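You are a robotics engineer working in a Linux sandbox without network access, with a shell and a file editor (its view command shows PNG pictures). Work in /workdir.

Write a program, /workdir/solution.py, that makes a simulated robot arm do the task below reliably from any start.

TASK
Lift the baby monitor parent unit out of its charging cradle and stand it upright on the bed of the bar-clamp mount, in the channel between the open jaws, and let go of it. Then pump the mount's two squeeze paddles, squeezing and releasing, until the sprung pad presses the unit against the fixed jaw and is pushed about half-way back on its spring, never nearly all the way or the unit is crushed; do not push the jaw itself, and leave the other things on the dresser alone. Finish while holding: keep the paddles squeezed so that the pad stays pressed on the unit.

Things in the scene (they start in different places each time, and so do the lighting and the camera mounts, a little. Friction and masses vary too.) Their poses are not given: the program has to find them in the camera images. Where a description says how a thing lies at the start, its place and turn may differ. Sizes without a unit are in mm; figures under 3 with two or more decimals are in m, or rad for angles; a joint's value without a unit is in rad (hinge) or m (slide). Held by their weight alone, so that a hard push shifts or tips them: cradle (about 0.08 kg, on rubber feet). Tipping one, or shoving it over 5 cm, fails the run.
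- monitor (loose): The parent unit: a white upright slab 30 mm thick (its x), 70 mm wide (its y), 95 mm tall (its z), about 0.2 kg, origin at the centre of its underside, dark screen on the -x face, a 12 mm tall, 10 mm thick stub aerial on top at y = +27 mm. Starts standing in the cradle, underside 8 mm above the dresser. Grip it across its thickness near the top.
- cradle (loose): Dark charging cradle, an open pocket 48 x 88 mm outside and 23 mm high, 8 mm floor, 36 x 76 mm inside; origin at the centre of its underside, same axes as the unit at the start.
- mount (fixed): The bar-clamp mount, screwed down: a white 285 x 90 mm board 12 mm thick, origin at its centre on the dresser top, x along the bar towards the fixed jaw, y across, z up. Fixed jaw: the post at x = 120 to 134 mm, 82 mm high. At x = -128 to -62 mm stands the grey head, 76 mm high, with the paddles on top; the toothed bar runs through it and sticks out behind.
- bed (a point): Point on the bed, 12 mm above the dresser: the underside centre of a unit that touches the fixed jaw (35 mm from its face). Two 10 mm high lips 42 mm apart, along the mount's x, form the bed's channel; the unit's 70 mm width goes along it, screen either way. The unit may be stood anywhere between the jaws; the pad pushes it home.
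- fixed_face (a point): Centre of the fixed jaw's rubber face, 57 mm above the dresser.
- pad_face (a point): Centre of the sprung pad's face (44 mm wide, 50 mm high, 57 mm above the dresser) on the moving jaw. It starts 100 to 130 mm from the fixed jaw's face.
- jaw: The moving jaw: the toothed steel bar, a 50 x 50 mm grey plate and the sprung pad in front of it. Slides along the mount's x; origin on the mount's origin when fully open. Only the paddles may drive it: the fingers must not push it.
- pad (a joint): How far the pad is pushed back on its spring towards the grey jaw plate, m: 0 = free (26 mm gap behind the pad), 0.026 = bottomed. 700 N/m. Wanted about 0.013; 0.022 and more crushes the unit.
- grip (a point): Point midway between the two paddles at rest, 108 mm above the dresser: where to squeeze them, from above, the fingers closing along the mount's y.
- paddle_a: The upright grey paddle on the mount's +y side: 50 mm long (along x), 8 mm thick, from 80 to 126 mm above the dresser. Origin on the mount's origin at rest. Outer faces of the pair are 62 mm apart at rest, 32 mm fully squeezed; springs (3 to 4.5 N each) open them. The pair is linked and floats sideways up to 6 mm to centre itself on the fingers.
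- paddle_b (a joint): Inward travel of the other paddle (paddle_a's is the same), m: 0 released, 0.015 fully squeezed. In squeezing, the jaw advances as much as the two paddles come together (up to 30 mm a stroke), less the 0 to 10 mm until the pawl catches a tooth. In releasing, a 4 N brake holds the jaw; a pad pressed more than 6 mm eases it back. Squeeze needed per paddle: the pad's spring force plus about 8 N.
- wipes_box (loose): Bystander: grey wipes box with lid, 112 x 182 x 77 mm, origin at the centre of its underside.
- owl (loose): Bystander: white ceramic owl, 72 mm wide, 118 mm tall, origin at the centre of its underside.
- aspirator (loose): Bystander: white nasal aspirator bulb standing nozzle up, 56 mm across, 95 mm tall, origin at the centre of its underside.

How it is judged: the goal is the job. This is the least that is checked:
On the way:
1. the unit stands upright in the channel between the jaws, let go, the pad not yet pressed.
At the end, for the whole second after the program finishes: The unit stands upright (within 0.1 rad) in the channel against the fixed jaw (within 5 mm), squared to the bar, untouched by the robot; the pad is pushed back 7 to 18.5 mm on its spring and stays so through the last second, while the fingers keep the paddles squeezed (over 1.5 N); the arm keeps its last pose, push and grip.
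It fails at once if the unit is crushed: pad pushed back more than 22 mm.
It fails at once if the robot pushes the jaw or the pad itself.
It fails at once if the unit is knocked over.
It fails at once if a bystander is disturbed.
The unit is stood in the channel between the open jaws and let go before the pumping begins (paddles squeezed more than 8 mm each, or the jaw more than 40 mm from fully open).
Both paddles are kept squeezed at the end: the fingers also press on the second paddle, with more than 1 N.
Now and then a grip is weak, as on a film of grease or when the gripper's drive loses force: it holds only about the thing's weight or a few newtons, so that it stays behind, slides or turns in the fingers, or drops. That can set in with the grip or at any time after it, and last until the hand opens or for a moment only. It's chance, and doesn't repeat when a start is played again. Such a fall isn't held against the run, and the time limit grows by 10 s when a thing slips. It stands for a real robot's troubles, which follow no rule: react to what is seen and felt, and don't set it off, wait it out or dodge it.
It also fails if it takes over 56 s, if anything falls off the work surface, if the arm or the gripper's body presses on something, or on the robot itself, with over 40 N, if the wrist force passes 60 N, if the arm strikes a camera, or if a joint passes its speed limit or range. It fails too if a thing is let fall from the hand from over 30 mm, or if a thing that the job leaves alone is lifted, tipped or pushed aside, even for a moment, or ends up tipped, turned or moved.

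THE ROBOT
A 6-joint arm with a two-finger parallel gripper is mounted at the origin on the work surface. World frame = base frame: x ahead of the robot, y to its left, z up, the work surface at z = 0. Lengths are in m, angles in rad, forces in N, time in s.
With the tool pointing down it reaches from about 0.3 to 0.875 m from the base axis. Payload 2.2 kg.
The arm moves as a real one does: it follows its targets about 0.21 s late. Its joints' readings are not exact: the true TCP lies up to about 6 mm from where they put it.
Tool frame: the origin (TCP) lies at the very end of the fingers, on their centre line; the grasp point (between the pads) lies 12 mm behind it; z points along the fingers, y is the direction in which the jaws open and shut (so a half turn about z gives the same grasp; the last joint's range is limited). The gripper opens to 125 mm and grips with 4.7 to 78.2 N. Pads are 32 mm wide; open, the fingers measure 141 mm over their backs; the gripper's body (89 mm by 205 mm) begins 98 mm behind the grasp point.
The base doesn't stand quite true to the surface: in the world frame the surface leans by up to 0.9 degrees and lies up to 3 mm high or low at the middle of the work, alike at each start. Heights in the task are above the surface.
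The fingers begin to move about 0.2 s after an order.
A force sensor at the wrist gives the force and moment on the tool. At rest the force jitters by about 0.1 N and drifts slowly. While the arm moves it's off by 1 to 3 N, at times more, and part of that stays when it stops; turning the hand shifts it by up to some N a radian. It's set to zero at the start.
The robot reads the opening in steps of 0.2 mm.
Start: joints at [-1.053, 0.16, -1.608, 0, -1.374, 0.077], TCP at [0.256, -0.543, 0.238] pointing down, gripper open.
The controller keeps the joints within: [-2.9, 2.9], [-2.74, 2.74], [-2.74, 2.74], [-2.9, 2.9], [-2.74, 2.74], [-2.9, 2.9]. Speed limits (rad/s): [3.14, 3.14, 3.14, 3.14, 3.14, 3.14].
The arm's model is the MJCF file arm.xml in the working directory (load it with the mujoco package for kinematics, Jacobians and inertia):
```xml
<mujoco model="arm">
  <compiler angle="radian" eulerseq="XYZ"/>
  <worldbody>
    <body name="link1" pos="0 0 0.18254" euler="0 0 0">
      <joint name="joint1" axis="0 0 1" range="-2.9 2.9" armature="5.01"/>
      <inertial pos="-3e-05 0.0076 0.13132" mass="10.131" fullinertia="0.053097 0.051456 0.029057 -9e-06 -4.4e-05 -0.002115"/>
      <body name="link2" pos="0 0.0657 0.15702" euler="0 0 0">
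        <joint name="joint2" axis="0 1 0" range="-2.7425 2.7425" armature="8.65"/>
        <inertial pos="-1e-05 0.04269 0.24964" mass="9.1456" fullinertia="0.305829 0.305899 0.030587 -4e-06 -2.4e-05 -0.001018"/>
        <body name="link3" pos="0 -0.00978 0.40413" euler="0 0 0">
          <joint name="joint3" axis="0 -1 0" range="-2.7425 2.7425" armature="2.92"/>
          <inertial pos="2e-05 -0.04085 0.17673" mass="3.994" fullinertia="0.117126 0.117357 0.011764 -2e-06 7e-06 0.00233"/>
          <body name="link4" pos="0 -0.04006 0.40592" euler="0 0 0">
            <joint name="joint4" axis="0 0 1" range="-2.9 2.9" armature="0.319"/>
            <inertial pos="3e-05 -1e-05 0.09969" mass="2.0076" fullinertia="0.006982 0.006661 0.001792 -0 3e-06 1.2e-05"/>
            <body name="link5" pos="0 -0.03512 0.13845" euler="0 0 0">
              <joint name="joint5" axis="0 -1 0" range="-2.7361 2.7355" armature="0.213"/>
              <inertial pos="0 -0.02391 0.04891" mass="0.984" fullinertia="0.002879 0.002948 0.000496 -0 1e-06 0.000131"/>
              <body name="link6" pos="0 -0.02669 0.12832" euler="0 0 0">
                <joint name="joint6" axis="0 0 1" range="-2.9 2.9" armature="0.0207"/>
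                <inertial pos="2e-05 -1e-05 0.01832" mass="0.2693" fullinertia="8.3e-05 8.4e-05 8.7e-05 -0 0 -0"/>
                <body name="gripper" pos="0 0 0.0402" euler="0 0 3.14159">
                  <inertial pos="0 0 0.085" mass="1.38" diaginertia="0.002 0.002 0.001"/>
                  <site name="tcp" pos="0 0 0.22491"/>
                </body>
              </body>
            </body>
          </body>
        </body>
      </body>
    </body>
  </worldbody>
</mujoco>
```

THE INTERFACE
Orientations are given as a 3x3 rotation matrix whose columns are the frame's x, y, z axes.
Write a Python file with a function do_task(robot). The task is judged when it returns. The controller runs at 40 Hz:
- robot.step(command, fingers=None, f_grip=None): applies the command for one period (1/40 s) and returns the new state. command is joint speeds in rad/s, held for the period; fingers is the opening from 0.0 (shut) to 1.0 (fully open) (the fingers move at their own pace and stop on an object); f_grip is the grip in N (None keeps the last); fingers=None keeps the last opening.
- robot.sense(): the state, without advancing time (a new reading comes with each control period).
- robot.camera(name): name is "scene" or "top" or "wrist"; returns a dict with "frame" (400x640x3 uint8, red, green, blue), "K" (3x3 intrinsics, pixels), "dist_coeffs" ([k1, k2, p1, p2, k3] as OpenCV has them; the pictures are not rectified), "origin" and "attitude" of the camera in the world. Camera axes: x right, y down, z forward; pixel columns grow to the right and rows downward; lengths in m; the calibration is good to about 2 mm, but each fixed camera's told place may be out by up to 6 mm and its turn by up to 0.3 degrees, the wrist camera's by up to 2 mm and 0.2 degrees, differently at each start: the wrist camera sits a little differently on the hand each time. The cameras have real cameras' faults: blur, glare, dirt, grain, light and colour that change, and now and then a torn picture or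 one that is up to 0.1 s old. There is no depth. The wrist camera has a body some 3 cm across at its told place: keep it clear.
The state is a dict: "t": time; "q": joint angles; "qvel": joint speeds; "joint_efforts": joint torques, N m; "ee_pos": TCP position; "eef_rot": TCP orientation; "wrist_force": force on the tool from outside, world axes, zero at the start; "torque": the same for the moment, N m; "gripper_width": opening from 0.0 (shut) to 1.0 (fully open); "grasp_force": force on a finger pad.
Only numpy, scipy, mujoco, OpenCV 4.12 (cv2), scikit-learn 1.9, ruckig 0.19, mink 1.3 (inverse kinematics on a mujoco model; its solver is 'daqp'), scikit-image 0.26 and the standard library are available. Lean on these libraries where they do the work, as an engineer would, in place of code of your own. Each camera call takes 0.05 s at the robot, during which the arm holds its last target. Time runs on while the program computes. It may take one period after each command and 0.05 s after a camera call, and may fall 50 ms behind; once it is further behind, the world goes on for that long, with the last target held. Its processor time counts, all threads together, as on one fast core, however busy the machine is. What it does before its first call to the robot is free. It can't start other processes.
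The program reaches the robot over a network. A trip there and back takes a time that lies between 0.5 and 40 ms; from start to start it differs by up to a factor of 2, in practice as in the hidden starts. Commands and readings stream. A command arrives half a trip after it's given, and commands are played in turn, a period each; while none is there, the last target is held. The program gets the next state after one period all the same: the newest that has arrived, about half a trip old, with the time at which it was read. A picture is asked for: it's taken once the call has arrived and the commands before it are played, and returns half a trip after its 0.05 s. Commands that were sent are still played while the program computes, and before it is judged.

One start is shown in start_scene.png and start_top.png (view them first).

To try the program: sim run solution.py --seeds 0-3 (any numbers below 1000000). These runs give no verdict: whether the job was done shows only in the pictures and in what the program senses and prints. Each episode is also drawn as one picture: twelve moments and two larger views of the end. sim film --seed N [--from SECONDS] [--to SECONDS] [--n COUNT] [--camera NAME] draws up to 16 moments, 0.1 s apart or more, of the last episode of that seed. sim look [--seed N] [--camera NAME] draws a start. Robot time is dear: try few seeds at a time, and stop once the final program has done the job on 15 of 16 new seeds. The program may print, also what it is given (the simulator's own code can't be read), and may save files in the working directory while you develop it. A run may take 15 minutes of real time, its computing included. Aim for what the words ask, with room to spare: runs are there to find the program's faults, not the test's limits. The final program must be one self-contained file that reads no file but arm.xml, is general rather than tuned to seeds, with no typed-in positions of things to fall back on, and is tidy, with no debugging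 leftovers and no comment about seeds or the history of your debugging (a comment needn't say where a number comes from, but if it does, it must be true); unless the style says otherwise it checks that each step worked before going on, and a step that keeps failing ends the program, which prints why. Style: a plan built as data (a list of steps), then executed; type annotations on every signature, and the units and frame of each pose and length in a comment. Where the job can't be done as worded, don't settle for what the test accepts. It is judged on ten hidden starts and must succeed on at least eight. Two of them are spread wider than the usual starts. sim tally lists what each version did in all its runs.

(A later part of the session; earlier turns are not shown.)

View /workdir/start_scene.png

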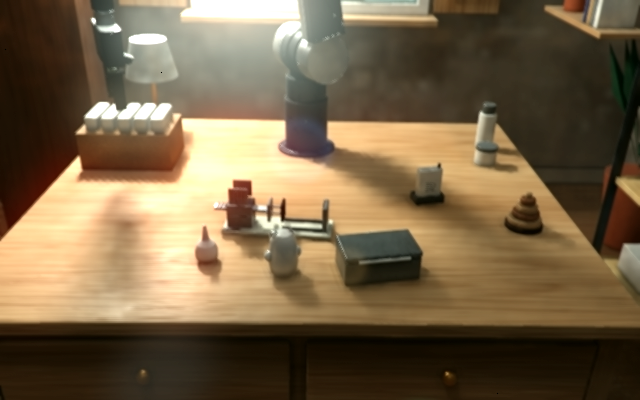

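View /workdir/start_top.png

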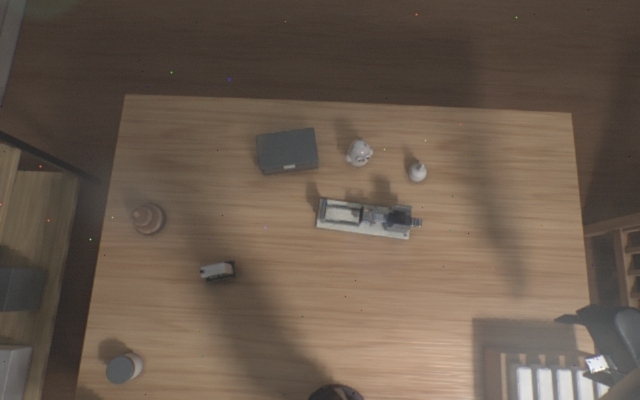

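```bash
cd /workdir; python - <<'E'
import re
def sub(a,b,n=1):
    global s
    assert s.count(a)>=1,a
    s=s.replace(a,b)
s=open('p3_find.py').read()
sub('''    print("   share", round(share, 2), round(max(s for s, _ in scored), 2))\n''','')
sub('''def measure(view: View, shape: Array, guess: Pose, reach: float, turn: float,
            rise: float)''','''def measure(view: View, shape: Array, guess: Pose, reach: float, turn: float, rise: float)''')
sub("    sight = rough.to_world([0, 0, 0.05]) - view.camera.origin\n","    sight = rough.to_world([0, 0, 0.05]) - view.camera.origin   # m, world: another height slides it along this\n")
sub("        x, y = np.meshgrid(np.arange(0.1, 0.95","        # m, world: the arm's workspace\n        x, y = np.meshgrid(np.arange(0.1, 0.95")
sub("np.linspace(-0.01, 0.01, 15)\n","np.linspace(-0.01, 0.01, 15)   # m, mount frame\n")
sub("0.005 / view.camera.to_local(near)[2]\n","0.005 / view.camera.to_local(near)[2]   # px, of the 10 mm aerial\n")
sub("allowed: Array) -> list[tuple[float, Pose]]:\n        \"\"\"The best (contrast, world pose) of grey rectangles of this size (m, along x and y) on wood.\"\"\"","allowed: Array) -> list[tuple[float, Pose]]:\n        \"\"\"The best (contrast, world pose) of grey rectangles of this size (m) centred on allowed cells.\"\"\"")
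open('p3_find.py','w').write(s)

s=open('p2_vision.py').read()
sub('''"""Best (match, pose) within reach (m) of the guess in the world's xy, over turns (rad)."""''','''"""Best (match, world pose) on a grid of this reach and stride (m, world xy) and over turns (rad)."""''')
sub('''along all box edges, short of the corners, and edge directions."""''','''spaced (m) along the edges, short of the corners, and their directions."""''')
sub("returns (share of edges found, pose).","returns (share of edges found, world pose).")
sub("Colour step across an edge with these normals at these pixels, in grey levels.","Colour step (grey levels) across edges with these normals at these pixels, after a blur (px).")
open('p2_vision.py','w').write(s)

s=open('p4_arm.py').read()
sub('''        self.state = self.robot.step((self.ik.q - before) / PERIOD, self.fingers / FULL_OPENING, self.grip)
''','''        speeds = (self.ik.q - before) / PERIOD
        periods = int(np.abs(speeds).max() / JOINT_SPEED) + 1
        for _ in range(periods):
            self.state = self.robot.step(speeds / periods, self.fingers / FULL_OPENING, self.grip)
''')
sub("YAW_RANGE =","JOINT_SPEED = 2.4      # rad/s: the most that is asked of a joint\nYAW_RANGE =")
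sub("Send one period's command towards a hand pose close to the last.","Command a hand pose close to the last; this takes one period unless a joint would be too fast.")
sub('''    def wait(self, duration: float) -> None:
''','''    def wait(self, duration: float) -> None:
        """Hold the target for a duration (s)."""
''')
sub('''    def look(self, camera: str = "wrist", count: int = 3) -> View:
''','''    def look(self, camera: str = "wrist", count: int = 3) -> View:
        """A view made from this many pictures."""
''')
sub("int(np.linalg.norm(back) / 0.004))","int(np.linalg.norm(back) / 0.004))   # 4 mm a period")
sub('''def wrapped(angle: float) -> float:
''','''def wrapped(angle: float) -> float:
    """The same angle (rad) between -pi and pi."""
''')
sub("        motion.max_velocity = [speed] * 3 + [1.6, 1.0]\n","        motion.max_velocity = [speed] * 3 + [1.6, 1.0]   # per second, in a hand pose's units\n")
open('p4_arm.py','w').write(s)

s=open('p5_job.py').read()
sub('''{describe(self.mount)}", round(share, 2))''','''{describe(self.mount)}")''')
sub('''{describe(self.unit)}", (self.mount.to_local(self.unit.origin) * 1000).round(1))''','''{describe(self.unit)}")''')
s=re.sub(r' *print\(f"   watch.*\n','',s); s=re.sub(r' *print\("  (route|landed|regrip|false alarm).*\n','',s)
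sub('''by sight", face)''','''by sight")''')
sub("STAND_X =","""MOUNT_VIEWS = ((-0.02, 0.21), (0.04, 0.15))   # m, mount frame x and z of the TCP: all of it, the channel
UNIT_VIEW = (-0.035, 0.165)                   # m, unit frame y and z of the TCP
HOVER_HEIGHT = 0.125    # m, unit frame z of the TCP before it goes down to grip
STAND_X =""")
sub('''        share, whole = measure(self.look_from(hand_pose(guess, (-0.02, self.aside, 0.21))), MOUNT, guess, 0.024, 0.105, 0.015)
''','''        (far_x, far_z), (near_x, near_z) = MOUNT_VIEWS
        view = self.look_from(hand_pose(guess, (far_x, self.aside, far_z)))
        share, whole = measure(view, MOUNT, guess, reach=0.024, turn=0.105, rise=0.015)
''')
sub('''        _, close = measure(self.look_from(hand_pose(whole, (0.04, self.aside, CLEAR_HEIGHT))), MOUNT, whole, 0.003, 0.0, 0.01)
        stand = (STAND_X, 0, BED_HEIGHT)
''','''        view = self.look_from(hand_pose(whole, (near_x, self.aside, near_z)))
        _, close = measure(view, MOUNT, whole, reach=0.003, turn=0.0, rise=0.01)
        stand = (STAND_X, 0, BED_HEIGHT)   # m, mount frame
''')
sub("(self.aside, -0.035, 0.165)","(self.aside, *UNIT_VIEW)")
sub("(*self.seat[:2], 0.125)","(*self.seat[:2], HOVER_HEIGHT)")
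sub('''        """A wrist picture from a hand pose."""
''','''        """A wrist picture from a hand pose."""
        if not can_reach(pose):
            raise StepFailed("the wrist cannot turn far enough")
''')
sub("        dresser = GreyMap(views[0])\n","        dresser = GreyMap(views[0])\n        mount_patch, mount_zone, unit_patch = (0.3, 0.095), (0.18, 0.07), (0.048, 0.085)   # m, own x and y\n")
sub("patches((0.3, 0.095),","patches(mount_patch,"); sub("[0], (0.18, 0.07))","[0], mount_zone)"); sub("patches((0.048, 0.085),","patches(unit_patch,")
sub("        self.arm.move(self.arm.target + [0, 0, 0.03, 0, 0])\n","        self.arm.move(self.arm.target + [0, 0, 0.03, 0, 0])   # m up, for room over what is under the start\n")
sub('''    def in_dock(self, unit: Pose) -> bool:
''','''    def in_dock(self, unit: Pose) -> bool:
        """Whether a unit pose is in or straight above the cradle's pocket, to 7 mm."""
''')
sub('''    def look_at_unit(self, guess: Pose) -> View:
''','''    def look_at_unit(self, guess: Pose) -> View:
        """A wrist picture from straight above a unit pose."""
''')
sub("DOCKED_UNIT, guess, 80, 0.015)","DOCKED_UNIT, guess, reach=80, rise=0.015)"); sub("UNIT, guess, 200, 0.0)","UNIT, guess, reach=200, rise=0.0)"); sub("UNIT, unit, 60, 0.0)","UNIT, unit, reach=60, rise=0.0)")
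sub("> 0.01:   # it was seen at a slant","> 0.01:   # m; it was seen at a slant")
sub("        x, y, _ = self.mount.to_local(self.unit.origin)\n","        x, y, _ = self.mount.to_local(self.unit.origin)   # m, mount frame\n")
sub('''    def has_slid(self, pictures: int) -> bool:
''','''    def has_slid(self, pictures: int) -> bool:
        """Whether the aerial has moved over 4 px in the wrist picture since the unit was gripped."""
''')
sub("        rest = CRADLE_FLOOR if self.in_dock(self.unit) else self.unit.origin[2] - self.mount.origin[2]\n","        # m above the dresser\n        rest = CRADLE_FLOOR if self.in_dock(self.unit) else self.unit.origin[2] - self.mount.origin[2]\n")
sub("if not arm.move(arm.target + [0, 0, CARRY_HEIGHT - rest, 0, 0], 0.12, lambda: caught() or self.grip_gave_way()):","lifted = arm.target + [0, 0, CARRY_HEIGHT - rest, 0, 0]   # hand pose\n        if not arm.move(lifted, 0.12, lambda: caught() or self.grip_gave_way()):")
i=s.index("    def carry_to"); j=s.index("    def route")
s=s[:i]+'''    def carry_to(self, pose: Array, speed: float) -> None:
        """Move the held unit to a hand pose at speed (m/s), stopping for a look if its weight is not felt."""
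        arm = self.arm
        for margin in (-0.3, 0.2, 0.7, np.inf):   # N: after each false alarm the wrist is trusted less
            bumped, recent = arm.guard(8), deque([self.empty - 2] * 7, maxlen=7)

            def trouble() -> bool:
                if bumped():
                    arm.halt()
                    raise StepFailed("the unit met something on the way")
                recent.append(arm.force[2])
                return self.grip_gave_way() or np.mean(recent) > self.empty + margin

            arrived = arm.move(pose, speed, trouble)
            arm.wait(0.15)
            self.check_hold()
            if arrived:
                return
        raise StepFailed("the grip keeps giving way")

'''+s[j:]
sub("        others = self.clutter[","        # m, world: the clutter without the unit and its cradle\n        others = self.clutter[")
sub("(None, 0.2, -0.26)):","(None, 0.2, -0.26)):   # m: round either end")
sub('''turn: float) -> Array:
''','''turn: float) -> Array:
            """The hand pose that has the unit at a world point (m), turned (rad) from the mount's axes."""
''')
sub("GRIP_HEIGHT - 0.016\n","GRIP_HEIGHT - 0.016   # m, world z of the TCP\n")
sub('''        footprint = unit.to_world([(x, y, 0) for x in np.linspace(-0.017, 0.017, 9) for y in (-0.036, 0, 0.036)])
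''','''        underside = list(product(np.linspace(-0.017, 0.017, 9), (-0.036, 0, 0.036), (0,)))   # m, unit frame
        footprint = unit.to_world(underside)
''')
sub("            arm.move([*arm.target[:2], self.mount.origin[2] + BED_HEIGHT + GRIP_HEIGHT, *arm.target[3:]], 0.08, arm.guard(8))\n","            height = self.mount.origin[2] + BED_HEIGHT + GRIP_HEIGHT   # m, world z of the TCP\n            arm.move([*arm.target[:2], height, *arm.target[3:]], 0.08, arm.guard(8))\n")
sub('''        """Open the hand at once, then bring the fingers back for a fresh stroke."""
        self.arm.set_fingers(PADDLES_FREE + 0.016, self.arm.grip)
''','''        """Go slack, which acts sooner than opening; open the hand; bring the fingers back for a new stroke."""
        self.arm.set_fingers(PADDLES_FREE + 0.016, SLACK_GRIP)
''')
sub("GRIP_MARGIN =","SLACK_GRIP = 6.0        # N: too little to drive the jaw\nSQUEEZE_PACE = 0.04     # m/s of the opening\nGRIP_MARGIN =")
sub("arm.fingers - 0.04 * PERIOD","arm.fingers - SQUEEZE_PACE * PERIOD")
sub("[arm.opening]\n","[arm.opening]   # m\n")
sub("openings[-12] - arm.opening < 0.0005:","openings[-12] - arm.opening < 0.0005:   # at rest for 0.3 s")
sub('''    Step("grip the unit", Job.grip_unit, skip_if=Job.unit_stands, recover=Job.let_go, back_to="measure the unit"),
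    Step("lift the unit", Job.lift_unit, skip_if=Job.unit_stands, recover=Job.put_down, back_to="measure the unit"),
    Step("carry the unit", Job.carry_unit, skip_if=Job.unit_stands, recover=Job.put_down, back_to="measure the unit"),
    Step("stand the unit", Job.stand_unit, skip_if=Job.unit_stands, recover=Job.put_down, back_to="measure the unit"),
''','''    Step("grip the unit", Job.grip_unit, skip_if=Job.unit_stands, recover=Job.let_go, back_to="measure the unit"),
    Step("lift the unit", Job.lift_unit, skip_if=Job.unit_stands, recover=Job.put_down, back_to="measure the unit"),
    Step("carry the unit", Job.carry_unit, skip_if=Job.unit_stands, recover=Job.put_down, back_to="measure the unit"),
    Step("stand the unit", Job.stand_unit, skip_if=Job.unit_stands, recover=Job.put_down, back_to="measure the unit"),
''')
sub('''def execute(plan: Sequence[Step], job: Job) -> None:
''','''def execute(plan: Sequence[Step], job: Job) -> None:
    """Run the steps in turn; one that keeps failing ends the run, with the arm holding as it is."""
''')
open('p5_job.py','w').write(s)
E
sh build.sh; cat solution.py; awk 'length>120' solution.py
```

```text
"""Stand the baby monitor's parent unit in the bar-clamp mount, pump the clamp shut and hold it.

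Units: m, rad, N, s, unless a comment says otherwise.
Frames: "world" is the robot's base frame as its joint readings give it; "mount", "unit" and
"tool" are the frames of the task description.
"""
from __future__ import annotations

from collections import Counter, deque
from dataclasses import dataclass
from itertools import product
from typing import Any, Callable, Sequence

import cv2
import mink
import mujoco
import numpy as np
from ruckig import InputParameter, Ruckig, Synchronization, Trajectory
from scipy.ndimage import binary_opening, gaussian_filter1d
from scipy.spatial.distance import cdist
from scipy.spatial.transform import Rotation
from skimage.feature import peak_local_max

Array = np.ndarray
cv2.setNumThreads(1)


class StepFailed(Exception):
    """A step did not do what it should; the message says why."""


# ---------------------------------------------------------------- shapes and poses

@dataclass(frozen=True)
class Pose:
    """A frame in the world frame: origin in m, axes as the columns of a rotation matrix."""
    origin: Array
    axes: Array

    @staticmethod
    def upright(origin: Sequence[float], yaw: float) -> Pose:
        return Pose(np.array(origin, float), Rotation.from_euler("z", yaw).as_matrix())

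    @staticmethod
    def placing(point: Sequence[float], at: Array, yaw: float) -> Pose:
        """The upright frame with this yaw (rad) whose own point (m) lies at a world point (m)."""
        turned = Pose.upright((0, 0, 0), yaw)
        return Pose(at - turned.to_world(point), turned.axes)

    @property
    def yaw(self) -> float:
        """Heading of the frame's x axis about the world's z, rad."""
        return float(np.arctan2(self.axes[1, 0], self.axes[0, 0]))

    def to_world(self, points: Any) -> Array:
        return np.asarray(points) @ self.axes.T + self.origin

    def to_local(self, points: Any) -> Array:
        return (np.asarray(points) - self.origin) @ self.axes


def boxes(*rows: Sequence[float]) -> Array:
    """Rows of (x0, x1, y0, y1, z0, z1) in mm -> array [box, axis, low/high] in m."""
    return np.array(rows, float).reshape(-1, 3, 2) / 1000


# Shapes as boxes, written in mm in the thing's own frame, as their rounded edges look. The sizes
# that the task does not give were measured in wrist-camera pictures.
UNIT = boxes((-14.6, 14.6, -34.6, 34.6, 0, 95), (-4.5, 4.5, 22.5, 31.5, 90, 107))   # body, aerial
CRADLE = boxes((-24, 24, -44, 44, -8, 15))                                          # unit frame
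DOCKED_UNIT = np.vstack([UNIT, CRADLE])
MOUNT = boxes((-142.5, 142.5, -45, 45, 0, 12),                                      # board
              (10, 120, 21, 26, 6, 22), (10, 120, -26, -21, 6, 22),                 # lips
              (120, 133.3, -29.5, 29.5, 6, 82),                                     # fixed jaw
              (-128, -62, -27, 27, 6, 76),                                          # head
              (-120, -70, 23, 31, 80, 126), (-120, -70, -31, -23, 80, 126))         # paddles
AERIAL = np.array([0, 0.027, 0.107])   # m, unit frame: the middle of the aerial's top


def heights(shape: Array, points: Array) -> Array:
    """z of the shape's top over the xy of each point, 0 beside it (all in m, shape frame)."""
    xy = points[:, None, :2]
    inside = ((xy > shape[:, :2, 0]) & (xy < shape[:, :2, 1])).all(2)
    return (inside * shape[:, 2, 1]).max(1)


def edge_samples(shape: Array, spacing: float) -> tuple[Array, Array]:
    """Points (m, shape frame) spaced (m) along the edges, short of the corners, and their directions."""
    points, directions = [], []
    for box, axis in product(shape, range(3)):
        low, high = box[axis, 0] + 0.002, box[axis, 1] - 0.002
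        count = max(1, round((high - low) / spacing))
        others = [a for a in range(3) if a != axis]
        for corner in product(*box[others]):
            line = np.empty((count, 3))
            line[:, axis] = low + (np.arange(count) + 0.5) / count * (high - low)
            line[:, others] = corner
            points.append(line)
            directions.append(np.tile(np.eye(3)[axis], (count, 1)))
    return np.vstack(points), np.vstack(directions)


def hidden(points: Array, eye: Array, shape: Array) -> Array:
    """Which points a box hides from the eye (all in m, shape frame)."""
    inner = shape + np.array([2e-4, -2e-4])
    rays = (eye - points)[:, None, :, None] + 1e-12
    cuts = (inner[None] - points[:, None, :, None]) / rays
    enter, leave = cuts.min(3).max(2), cuts.max(3).min(2)
    return ((enter < leave) & (leave > 0) & (enter < 1)).any(1)


# ---------------------------------------------------------------- vision

EDGE_CHANNELS = np.array([[0.3, 0.5, 0.2], [1.3, 0, -1.3]])   # brightness, and redness: wood against grey
EDGE_SCALE = 30          # grey levels of a step that counts as half an edge
WRIST_CLEAR_ROWS = 312   # px: below this row the wrist camera sees only the gripper's body


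class View:
    """An undistorted picture with its camera's pose (world) and its colour gradients."""

    def __init__(self, shots: Sequence[dict], hand: tuple[Pose, float] | None = None) -> None:
        """hand: for the wrist camera, the tool's pose (world) and the fingers' opening (m)."""
        shot = shots[-1]
        frames = [np.asarray(s["frame"]) for s in shots]
        frame = np.sort(frames, axis=0)[len(frames) // 2]   # the median drops a torn picture
        self.K = np.array(shot["K"], float)
        self.camera = Pose(np.array(shot["origin"], float), np.array(shot["attitude"], float))
        self.image = cv2.undistort(frame, self.K, np.array(shot["dist_coeffs"], float))
        self.hand = hand
        self._tensors: dict[float, Array] = {}

    def project(self, points: Array) -> Array:
        """World points (m) -> pixels (column, row)."""
        rays = self.camera.to_local(points) @ self.K.T
        return rays[..., :2] / rays[..., 2:]

    def on_level(self, pixel: Array, height: float) -> Array:
        """The world point (m) seen at a pixel, if it lies at this world z (m)."""
        ray = self.camera.axes @ np.linalg.solve(self.K, [*pixel, 1])
        return self.camera.origin + ray * (height - self.camera.origin[2]) / ray[2]

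    def sees(self, points: Array) -> Array:
        """Which world points (m) lie inside the picture and are not behind the gripper."""
        rows, columns = self.image.shape[:2]
        pixels = self.project(points)
        inside = ((pixels > 5) & (pixels < [columns - 6, rows - 6])).all(1)
        if self.hand is None:
            return inside
        tool, opening = self.hand
        y = opening * 500   # mm, tool frame: the inner face of a finger
        fingers = boxes((-18, 18, y - 1.5, y + 14, -50, 2), (-18, 18, -y - 14, 1.5 - y, -50, 2),
                        (-20, 20, y, y + 28, -130, -50), (-20, 20, -y - 28, -y, -130, -50))
        covered = hidden(tool.to_local(points), tool.to_local(self.camera.origin), fingers)
        return inside & ~covered & (pixels[:, 1] < WRIST_CLEAR_ROWS)

    def contrast(self, pixels: Array, normals: Array, blur: float) -> Array:
        """Colour step (grey levels) across edges with these normals at these pixels, after a blur (px)."""
        if blur not in self._tensors:
            smooth = cv2.GaussianBlur(cv2.transform(self.image.astype(np.float32), EDGE_CHANNELS), (0, 0), blur)
            gx, gy = (cv2.Sobel(smooth, -1, *order, scale=0.3 * blur) for order in ((1, 0), (0, 1)))
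            self._tensors[blur] = np.dstack([g[..., 0] + g[..., 1] for g in (gx * gx, gx * gy, gy * gy)])
        grid = pixels.astype(np.float32)
        xx, xy, yy = np.moveaxis(cv2.remap(self._tensors[blur], grid, None, cv2.INTER_LINEAR), -1, 0)
        nx, ny = normals[..., 0], normals[..., 1]
        return np.sqrt(np.maximum(xx * nx * nx + 2 * xy * nx * ny + yy * ny * ny, 0))

    def outline(self, shape: Array, pose: Pose, spacing: float) -> tuple[Array, Array]:
        """The shape's visible edge points (m, shape frame) and their normals in the picture."""
        points, directions = edge_samples(shape, spacing)
        world = pose.to_world(points)
        along = self.project(pose.to_world(points + 1e-3 * directions)) - self.project(world)
        length = np.linalg.norm(along, axis=1)
        keep = self.sees(world) & ~hidden(points, pose.to_local(self.camera.origin), shape)
        keep &= np.diff(np.floor(np.cumsum(length / length.max())), prepend=0) > 0   # even out foreshortening
        return points[keep], (along[:, ::-1] * [-1, 1] / length[:, None])[keep]

    def match(self, candidates: Array, normals: Array, blur: float) -> Array:
        """How well each set of world points [set, point, xyz] (m) lies on edges, 0 to 1."""
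        pixels = self.project(candidates)
        across = self.contrast(pixels, normals, blur)
        along = self.contrast(pixels, normals[:, ::-1] * [-1, 1], blur)
        step = np.maximum(across - along, 0)
        return (step / (step + EDGE_SCALE)).mean(1)


def search(view: View, shape: Array, guess: Pose, reach: float, stride: float,
           turns: Sequence[float], blur: float) -> tuple[float, Pose]:
    """Best (match, world pose) on a grid of this reach and stride (m, world xy) and over turns (rad)."""
    span = np.arange(-reach, reach + 1e-9, stride)
    shifts = np.array([(x, y, 0) for x, y in product(span, span)])
    best = (0.0, guess)
    for turn in turns:
        pose = Pose(guess.origin, Rotation.from_euler("z", turn).as_matrix() @ guess.axes)
        points, normals = view.outline(shape, pose, 0.005)
        if len(points) < 10:
            continue
        scores = view.match(pose.to_world(points) + shifts[:, None], normals, blur)
        if scores.max() > best[0]:
            best = (float(scores.max()), Pose(pose.origin + shifts[scores.argmax()], pose.axes))
    return best


def refine(view: View, shape: Array, guess: Pose, spread: Sequence[float],
           ranges: Sequence[int]) -> tuple[float, Pose]:
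    """Pull the shape's edges on to the picture's; returns (share of edges found, world pose).

    spread: how far the guess may be out along (m) and about (rad) the shape's x, y, z.
    ranges: how far to look for an edge in each round, px.
    """
    def moved(change: Array) -> Pose:
        return Pose(guess.to_world(change[:3]), guess.axes @ Rotation.from_rotvec(change[3:]).as_matrix())

    change, stiffness = np.zeros(6), np.diag(1 / np.square(spread))
    points, normals = view.outline(shape, guess, 0.003)
    if len(points) < 15:
        return 0.0, guess
    for reach in ranges:
        pixels = view.project(moved(change).to_world(points))
        offsets = np.arange(-reach - 0.5, reach + 0.6, 0.25)
        profile = view.contrast(pixels[:, None] + offsets[:, None] * normals[:, None], normals[:, None], 1.0)
        peaks = (profile[:, 1:-1] >= profile[:, 2:]) & (profile[:, 1:-1] > profile[:, :-2])
        merit = peaks * profile[:, 1:-1] * np.exp(-0.5 * (offsets[1:-1] / reach) ** 2)
        error, strength = offsets[1:-1][merit.argmax(1)], merit.max(1)
        weight = 0.2 * strength / (strength + EDGE_SCALE) / (1 + (2 * error / reach) ** 2)
        jacobian = np.column_stack([
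            ((view.project(moved(change + nudge).to_world(points)) - pixels) * normals).sum(1) / 1e-5
            for nudge in 1e-5 * np.eye(6)])
        change += np.linalg.solve(jacobian.T @ (weight[:, None] * jacobian) + stiffness,
                                  jacobian.T @ (weight * error) - stiffness @ change)
    return float(np.mean((strength > 6) & (np.abs(error) < 1.3))), moved(change)


def measure(view: View, shape: Array, guess: Pose, reach: float, turn: float, rise: float) -> tuple[float, Pose]:
    """Fit a standing shape in a wrist picture; returns (share of edges found, pose in the world).

    The guess may be out by reach (m) sideways, by turn (rad) in yaw and by rise (m) in height.
    """
    _, rough = search(view, shape, guess, reach, 0.003, np.arange(-turn, turn + 1e-6, 0.035), 2.0)
    sight = rough.to_world([0, 0, 0.05]) - view.camera.origin   # m, world: another height slides it along this
    fits = []
    for height in np.arange(-rise, rise + 1e-6, 0.005):
        start = Pose(rough.origin + sight * height / sight[2], rough.axes)
        _, start = search(view, shape, start, 0.0045, 0.0015, (-0.025, -0.012, 0, 0.012, 0.025), 1.0)
        share, pose = refine(view, shape, start, (0.005, 0.005, 0.005, 0.007, 0.007, 0.05), (3, 3, 2, 2))
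        points, normals = view.outline(shape, pose, 0.003)
        if share > 0:
            fits.append((view.match(pose.to_world(points)[None], normals, 1.0)[0], share, pose))
    return max(fits, key=lambda fit: fit[0], default=(0, 0.0, guess))[1:]


class GreyMap:
    """The dresser seen from above as a grid, 1 where it is grey or white and 0 where it is wood."""

    CELL = 0.004     # m
    HEIGHT = 0.04    # m, world z of the plane the picture is laid on

    def __init__(self, view: View) -> None:
        # m, world: the arm's workspace
        x, y = np.meshgrid(np.arange(0.1, 0.95, self.CELL), np.arange(-0.8, 0.8, self.CELL), indexing="ij")
        self.points = np.dstack([x, y, np.full_like(x, self.HEIGHT)])   # m, world
        self.in_reach = (np.hypot(x, y) > 0.27) & (np.hypot(x, y) < 0.85)
        flat = cv2.remap(view.image, view.project(self.points).astype(np.float32), None,
                         cv2.INTER_LINEAR, borderMode=cv2.BORDER_REPLICATE)
        near, around = (image.astype(np.float32) + 4 for image in
                        (cv2.GaussianBlur(flat, (0, 0), 0.8), cv2.medianBlur(flat, 71)))
        redness, wood = (np.log(image[..., 0] / image[..., 2]) for image in (near, around))
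        bleached = 0.7 * np.median(wood[self.in_reach])   # below this, glare has taken the wood's colour
        greyer = (wood - redness) / np.maximum(wood, bleached)
        darker = 4 * (1 - near[..., 0] / around[..., 0]) * (wood < bleached) * (around[..., 0] > 250)
        self.grey = np.clip(np.maximum(greyer, darker), 0, 1).astype(np.float32)

    def on(self, pose: Pose, half_size: tuple[float, float]) -> Array:
        """Which cells lie in the rectangle of this half size (m) around a world pose."""
        return (np.abs(pose.to_local(self.points)[..., :2]) < half_size).all(-1)

    def patches(self, size: tuple[float, float], count: int, allowed: Array) -> list[tuple[float, Pose]]:
        """The best (contrast, world pose) of grey rectangles of this size (m) centred on allowed cells."""
        rim = 0.016   # m of wood wanted around the rectangle
        half = int((np.hypot(*size) / 2 + rim) / self.CELL) + 1
        a, b = np.mgrid[-half:half + 1, -half:half + 1] * self.CELL
        yaws, responses = np.radians(np.arange(0, 180, 6)), []
        for yaw in yaws:
            outside = np.maximum(np.abs(a * np.cos(yaw) + b * np.sin(yaw)) - size[0] / 2,
                                 np.abs(b * np.cos(yaw) - a * np.sin(yaw)) - size[1] / 2)
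< truncated lines 286-639 >
...Pose:
        """Where the unit is if it has not moved in the hand."""
        return Pose.placing(self.seat, self.arm.tool.origin, self.arm.target[3] - self.heading)

    def fingers_on_unit(self) -> bool:
        return abs(self.arm.opening - UNIT_THICKNESS) < 0.003

    def close_on_unit(self) -> None:
        self.arm.set_fingers(UNIT_THICKNESS + 0.008, UNIT_GRIP, rest=False)
        self.arm.set_fingers(UNIT_THICKNESS - 0.01, UNIT_GRIP, 0.06)

    def grip_unit(self) -> None:
        """Grip with the aerial on the camera's side or, if the wrist cannot turn so, still in its view."""
        arm = self.arm
        ahead = can_reach(hand_pose(self.unit, (0, 0, 0), np.pi / 2))
        self.heading = np.pi / 2 if ahead else -np.pi / 2
        self.seat = np.array([0, 0 if ahead else 0.014, GRIP_HEIGHT])
        arm.fingers = UNIT_OPENING
        arm.move(hand_pose(self.unit, (*self.seat[:2], HOVER_HEIGHT), self.heading))
        arm.wait(0.1)
        if not arm.move(hand_pose(self.unit, self.seat, self.heading), 0.12, arm.guard(8)):
            raise StepFailed("a finger met something on the way down")
        arm.wait(0.2)
        self.empty = arm.force[2]
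        self.close_on_unit()
        if not self.fingers_on_unit():
            raise StepFailed(f"the fingers closed to {arm.opening * 1000:.0f} mm, not on the unit")
        view, held = arm.look(), self.held_unit()
        expected = held.to_world(AERIAL)
        spots = aerial_spots(view, expected, 20)
        if not spots:
            raise StepFailed("the unit is not seen between the fingers")
        seen = view.on_level(spots[0][1], expected[2])
        self.aerial = view.camera.to_local(seen)
        # The fingers centre the unit, so what sideways offset it shows is the camera's own error,
        # which is in the mount's measured pose too.
        self.seat[0] -= np.clip(held.to_local(seen)[0], -0.003, 0.003)

    def has_slid(self, pictures: int) -> bool:
        """Whether the aerial has moved over 4 px in the wrist picture since the unit was gripped."""
        view = self.arm.look(count=pictures)
        expected = view.camera.to_world(self.aerial)
        spots = aerial_spots(view, expected, 30)
        return not spots or np.linalg.norm(spots[0][1] - view.project(expected)) > 4

    def grip_gave_way(self) -> bool:
        return not self.fingers_on_unit() or self.arm.state["grasp_force"] < 0.75 * UNIT_GRIP

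    def check_hold(self) -> None:
        if self.grip_gave_way():
            raise StepFailed("the grip has given way")
        if self.has_slid(1) and self.has_slid(3):
            raise StepFailed("the unit has slid in the fingers")

    def lift_unit(self) -> None:
        arm = self.arm
        caught = arm.guard(15)
        # m above the dresser
        rest = CRADLE_FLOOR if self.in_dock(self.unit) else self.unit.origin[2] - self.mount.origin[2]
        lifted = arm.target + [0, 0, CARRY_HEIGHT - rest, 0, 0]   # hand pose
        if not arm.move(lifted, 0.12, lambda: caught() or self.grip_gave_way()):
            raise StepFailed("the unit is caught" if caught() else "the grip has given way")
        arm.wait(0.25)
        self.check_hold()

    def carry_to(self, pose: Array, speed: float) -> None:
        """Move the held unit to a hand pose at speed (m/s), stopping for a look if its weight is not felt."""
        arm = self.arm
        for margin in (-0.3, 0.2, 0.7, np.inf):   # N: after each false alarm the wrist is trusted less
            bumped, recent = arm.guard(8), deque([self.empty - 2] * 7, maxlen=7)

            def trouble() -> bool:
                if bumped():
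                    arm.halt()
                    raise StepFailed("the unit met something on the way")
                recent.append(arm.force[2])
                return self.grip_gave_way() or np.mean(recent) > self.empty + margin

            arrived = arm.move(pose, speed, trouble)
            arm.wait(0.15)
            self.check_hold()
            if arrived:
                return
        raise StepFailed("the grip keeps giving way")

    def route(self) -> list[tuple[float, float, float]]:
        """Points (m, mount frame) for the unit's underside: low and in from the side if the way is free."""
        start = self.mount.to_local(self.unit.origin)[:2]
        end = (STAND_X, 0.0, CARRY_HEIGHT)
        if abs(start[0] - STAND_X) < 0.008 and abs(start[1]) < GATE_Y:
            return [end]
        # m, world: the clutter without the unit and its cradle
        others = self.clutter[cdist(self.clutter[:, :2], [self.dock.origin[:2]])[:, 0] > 0.075]
        robot_side = np.copysign(GATE_Y, self.mount.to_local((0, 0, 0))[1])
        for side, corner in product((robot_side, -robot_side), (None, 0.2, -0.26)):   # m: round either end
            way = [(STAND_X, side)] if corner is None else [(corner, side), (STAND_X, side)]
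            swept = np.vstack([np.linspace(a, b, 30) for a, b in zip([start, *way], way)])
            near_mount = (np.abs(swept - (-0.03, 0)) < (0.215, 0.07)).all(1).any()   # board, bar and half a unit
            if not near_mount and cdist(swept, self.mount.to_local(others)[:, :2]).min(initial=1.0) > 0.06:
                return [(x, y, CARRY_HEIGHT) for x, y in way] + [end]
        return [(*start, OVER_HEIGHT), (STAND_X, 0.0, OVER_HEIGHT), end]

    def carry_unit(self) -> None:
        def holding(point: Array, turn: float) -> Array:
            """The hand pose that has the unit at a world point (m), turned (rad) from the mount's axes."""
            return hand_pose(Pose.upright(point, self.mount.yaw + turn), self.seat, self.heading)

        self.stops = [self.mount.to_world(point) for point in self.route()]
        turn = min((turn for turn in (-np.pi / 2, np.pi / 2) if can_reach(holding(self.stops[-1], turn))),
                   key=lambda turn: abs(holding(self.stops[-1], turn)[3] - self.arm.target[3]))
        for point in self.stops:
            self.carry_to(holding(point, turn), 0.12 if point is self.stops[-1] else 0.2)

    def lower_unit(self, speed: float) -> None:
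        """Lower at speed (m/s) until the unit is felt to land or, in a weak grip, must have landed."""
        arm = self.arm
        lowest = self.grounded(self.held_unit()).origin[2] + GRIP_HEIGHT - 0.016   # m, world z of the TCP
        arm.move([*arm.target[:2], lowest, *arm.target[3:]], speed, arm.guard(4.5))
        arm.wait(0.1)

    def stand_unit(self) -> None:
        self.lower_unit(0.02)
        if self.mount.to_local(self.held_unit().origin)[2] > BED_HEIGHT + 0.009:
            raise StepFailed("the unit landed above the bed")
        self.let_go()

    def let_go(self) -> None:
        """Open the fingers around the standing unit and note where it should be."""
        self.unit = self.grounded(self.held_unit())
        self.unit_guesses, self.docked = deque([self.unit]), self.in_dock(self.unit) and self.fingers_on_unit()
        if self.arm.fingers < UNIT_OPENING:
            self.arm.set_fingers(UNIT_THICKNESS + 0.006, UNIT_GRIP, 0.06, rest=False)
            self.arm.set_fingers(UNIT_OPENING, UNIT_GRIP, 0.15)

    def on_edge(self, unit: Pose) -> bool:
        """Whether the unit would come down on the edge of the cradle, the board or a lip."""
        underside = list(product(np.linspace(-0.017, 0.017, 9), (-0.036, 0, 0.036), (0,)))   # m, unit frame
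        footprint = unit.to_world(underside)
        on_cradle = heights(CRADLE, self.dock.to_local(footprint)).any() and not self.in_dock(unit)
        return on_cradle or np.ptp(heights(MOUNT[:3], self.mount.to_local(footprint))) > 0

    def put_down(self) -> None:
        """After a slip or a bump: stand the unit on flat ground, if it is still in the hand, and let go."""
        arm = self.arm
        arm.settle()
        if self.fingers_on_unit():
            self.lower_unit(0.03)
        if self.fingers_on_unit() and self.stops and self.on_edge(self.held_unit()):
            # Let go here it would topple: loosen the fingers only, grip afresh and move it first.
            arm.set_fingers(UNIT_THICKNESS + 0.006, UNIT_GRIP)
            height = self.mount.origin[2] + BED_HEIGHT + GRIP_HEIGHT   # m, world z of the TCP
            arm.move([*arm.target[:2], height, *arm.target[3:]], 0.08, arm.guard(8))
            self.close_on_unit()
            arm.move(arm.target + [0, 0, CARRY_HEIGHT, 0, 0], 0.12, arm.guard(15))
            here = self.held_unit().origin
            stop = min(self.stops[:-1] or self.stops, key=lambda point: np.linalg.norm(point - here))
            arm.move(arm.target + [*(stop - here)[:2], 0, 0, 0], 0.15, arm.guard(8))
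            arm.settle()
            self.lower_unit(0.03)
        self.let_go()

    def check_standing(self) -> None:
        self.measure_unit()
        if not self.unit_stands():
            raise StepFailed("the unit does not stand in the channel")

    # -- pumping

    def reach_paddles(self) -> None:
        arm = self.arm
        self.rise()
        arm.fingers = PADDLES_FREE + 0.02
        arm.move(hand_pose(self.mount, (*PADDLE_POINT[:2], CLEAR_HEIGHT + 0.005), 0, PADDLE_TILT))
        arm.wait(0.1)
        if not arm.move(hand_pose(self.mount, PADDLE_POINT, 0, PADDLE_TILT), 0.1, arm.guard(8)):
            raise StepFailed("a finger met something beside the paddles")
        self.release_paddles()
        arm.settle()

    def release_paddles(self) -> None:
        self.arm.set_fingers(PADDLES_FREE, self.arm.grip, 0.15)

    def leave_paddles(self) -> None:
        """Go slack, which acts sooner than opening; open the hand; bring the fingers back for a new stroke."""
        self.arm.set_fingers(PADDLES_FREE + 0.016, SLACK_GRIP)
        self.release_paddles()

    def pad_felt(self) -> float:
        """How far the pad is pushed back (m), from the force on the fingers in a squeeze."""
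        return max(0.0, self.arm.state["grasp_force"] - self.idle_force) / PAD_RATE

    def squeeze(self) -> None:
        """One stroke, until the paddles are shut or the pad is felt to be pushed back enough.

        The jaw travels no further than the fingers, so they are never sent further than the pad
        still has to go. They hold by position: stalled on their force limit, they would chatter.
        """
        arm = self.arm
        arm.grip = self.idle_force + PAD_RATE * PAD_GOAL + GRIP_MARGIN
        felt, openings = deque([0.0], maxlen=3), [arm.opening]   # m
        for _ in range(round(4.0 / PERIOD)):
            goal = max(arm.opening - (PAD_GOAL - max(felt)), PADDLES_SHUT)
            arm.fingers = float(np.clip(goal, arm.fingers - SQUEEZE_PACE * PERIOD, arm.fingers))
            arm.wait(PERIOD)
            felt.append(self.pad_felt())
            openings.append(arm.opening)
            if arm.opening > min(openings) + 0.002:
                raise StepFailed("the paddles pushed the fingers open")
            if len(openings) > 20 and openings[-12] - arm.opening < 0.0005:   # at rest for 0.3 s
                break
        if arm.opening > arm.fingers + 0.002:
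            raise StepFailed("the fingers lack the force to squeeze the paddles")

    def pump(self) -> None:
        arm = self.arm
        for _ in range(7):
            first, self.pumped = not self.pumped, True
            self.squeeze()
            force = arm.state["grasp_force"]
            print(f"  squeezed to {arm.opening * 1000:.1f} mm with {force:.1f} N")
            if first and abs(force - self.idle_force) < 2:   # the first stroke is too short to press the pad
                self.idle_force = force
            if self.pad_felt() > PAD_GOAL - PAD_SLACK:
                return
            self.release_paddles()
        raise StepFailed("pumping does not press the pad")

    def check_clamped(self) -> None:
        face, seen = read_pad(self.arm.look(), self.mount)
        self.arm.wait(PERIOD)
        felt = self.pad_felt()
        print(f"  pad pushed back {felt * 1000:.1f} mm by feel, {seen * 1000:.1f} mm by sight")
        if max(abs(felt - PAD_GOAL), abs(seen - PAD_GOAL)) > 2 * PAD_SLACK:
            raise StepFailed("the pad is not held half-way back")
        if abs(face - FACE_HOME) > 0.006:
            raise StepFailed("the pad does not hold the unit against the fixed jaw")


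def describe(pose: Pose) -> str:
    return f"{np.round(pose.origin * 1000, 1).tolist()} mm, yaw {np.degrees(pose.yaw):.1f} deg"


# ---------------------------------------------------------------- the plan

@dataclass(frozen=True)
class Step:
    """One step; its action checks its own outcome and raises StepFailed if that is wrong."""
    name: str
    action: Callable[[Job], None]
    skip_if: Callable[[Job], bool] | None = None
    recover: Callable[[Job], None] | None = None   # run after a failure
    back_to: str | None = None                     # the step to go on from then; by default this one
    tries: int = 3


PLAN = [
    Step("survey the dresser", Job.survey),
    Step("measure the mount", Job.measure_mount, recover=Job.step_aside),
    Step("measure the unit", Job.measure_unit, recover=Job.step_aside),
    Step("grip the unit", Job.grip_unit, skip_if=Job.unit_stands, recover=Job.let_go, back_to="measure the unit"),
    Step("lift the unit", Job.lift_unit, skip_if=Job.unit_stands, recover=Job.put_down, back_to="measure the unit"),
    Step("carry the unit", Job.carry_unit, skip_if=Job.unit_stands, recover=Job.put_down, back_to="measure the unit"),
    Step("stand the unit", Job.stand_unit, skip_if=Job.unit_stands, recover=Job.put_down, back_to="measure the unit"),
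    Step("check that it stands", Job.check_standing, recover=Job.step_aside, back_to="measure the unit"),
    Step("reach for the paddles", Job.reach_paddles),
    Step("pump", Job.pump, recover=Job.leave_paddles, tries=5),
    Step("check the clamp and hold", Job.check_clamped, recover=Job.leave_paddles, back_to="pump"),
]


def execute(plan: Sequence[Step], job: Job) -> None:
    """Run the steps in turn; one that keeps failing ends the run, with the arm holding as it is."""
    names = [step.name for step in plan]
    failures: Counter[str] = Counter()
    index = 0
    while index < len(plan):
        step = plan[index]
        try:
            if step.skip_if is None or not step.skip_if(job):
                print(f"{job.arm.state['t']:5.1f} s: {step.name}")
                step.action(job)
            index += 1
        except StepFailed as reason:
            failures[step.name] += 1
            print(f"  failed: {reason}")
            if failures[step.name] >= step.tries:
                print(f"Giving up: '{step.name}' failed {step.tries} times, last because {reason}.")
                return
            if step.recover is not None:
                step.recover(job)
            index = names.index(step.back_to or step.name)
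    print(f"{job.arm.state['t']:5.1f} s: done")


def do_task(robot: Any) -> None:
    execute(PLAN, Job(robot))
```

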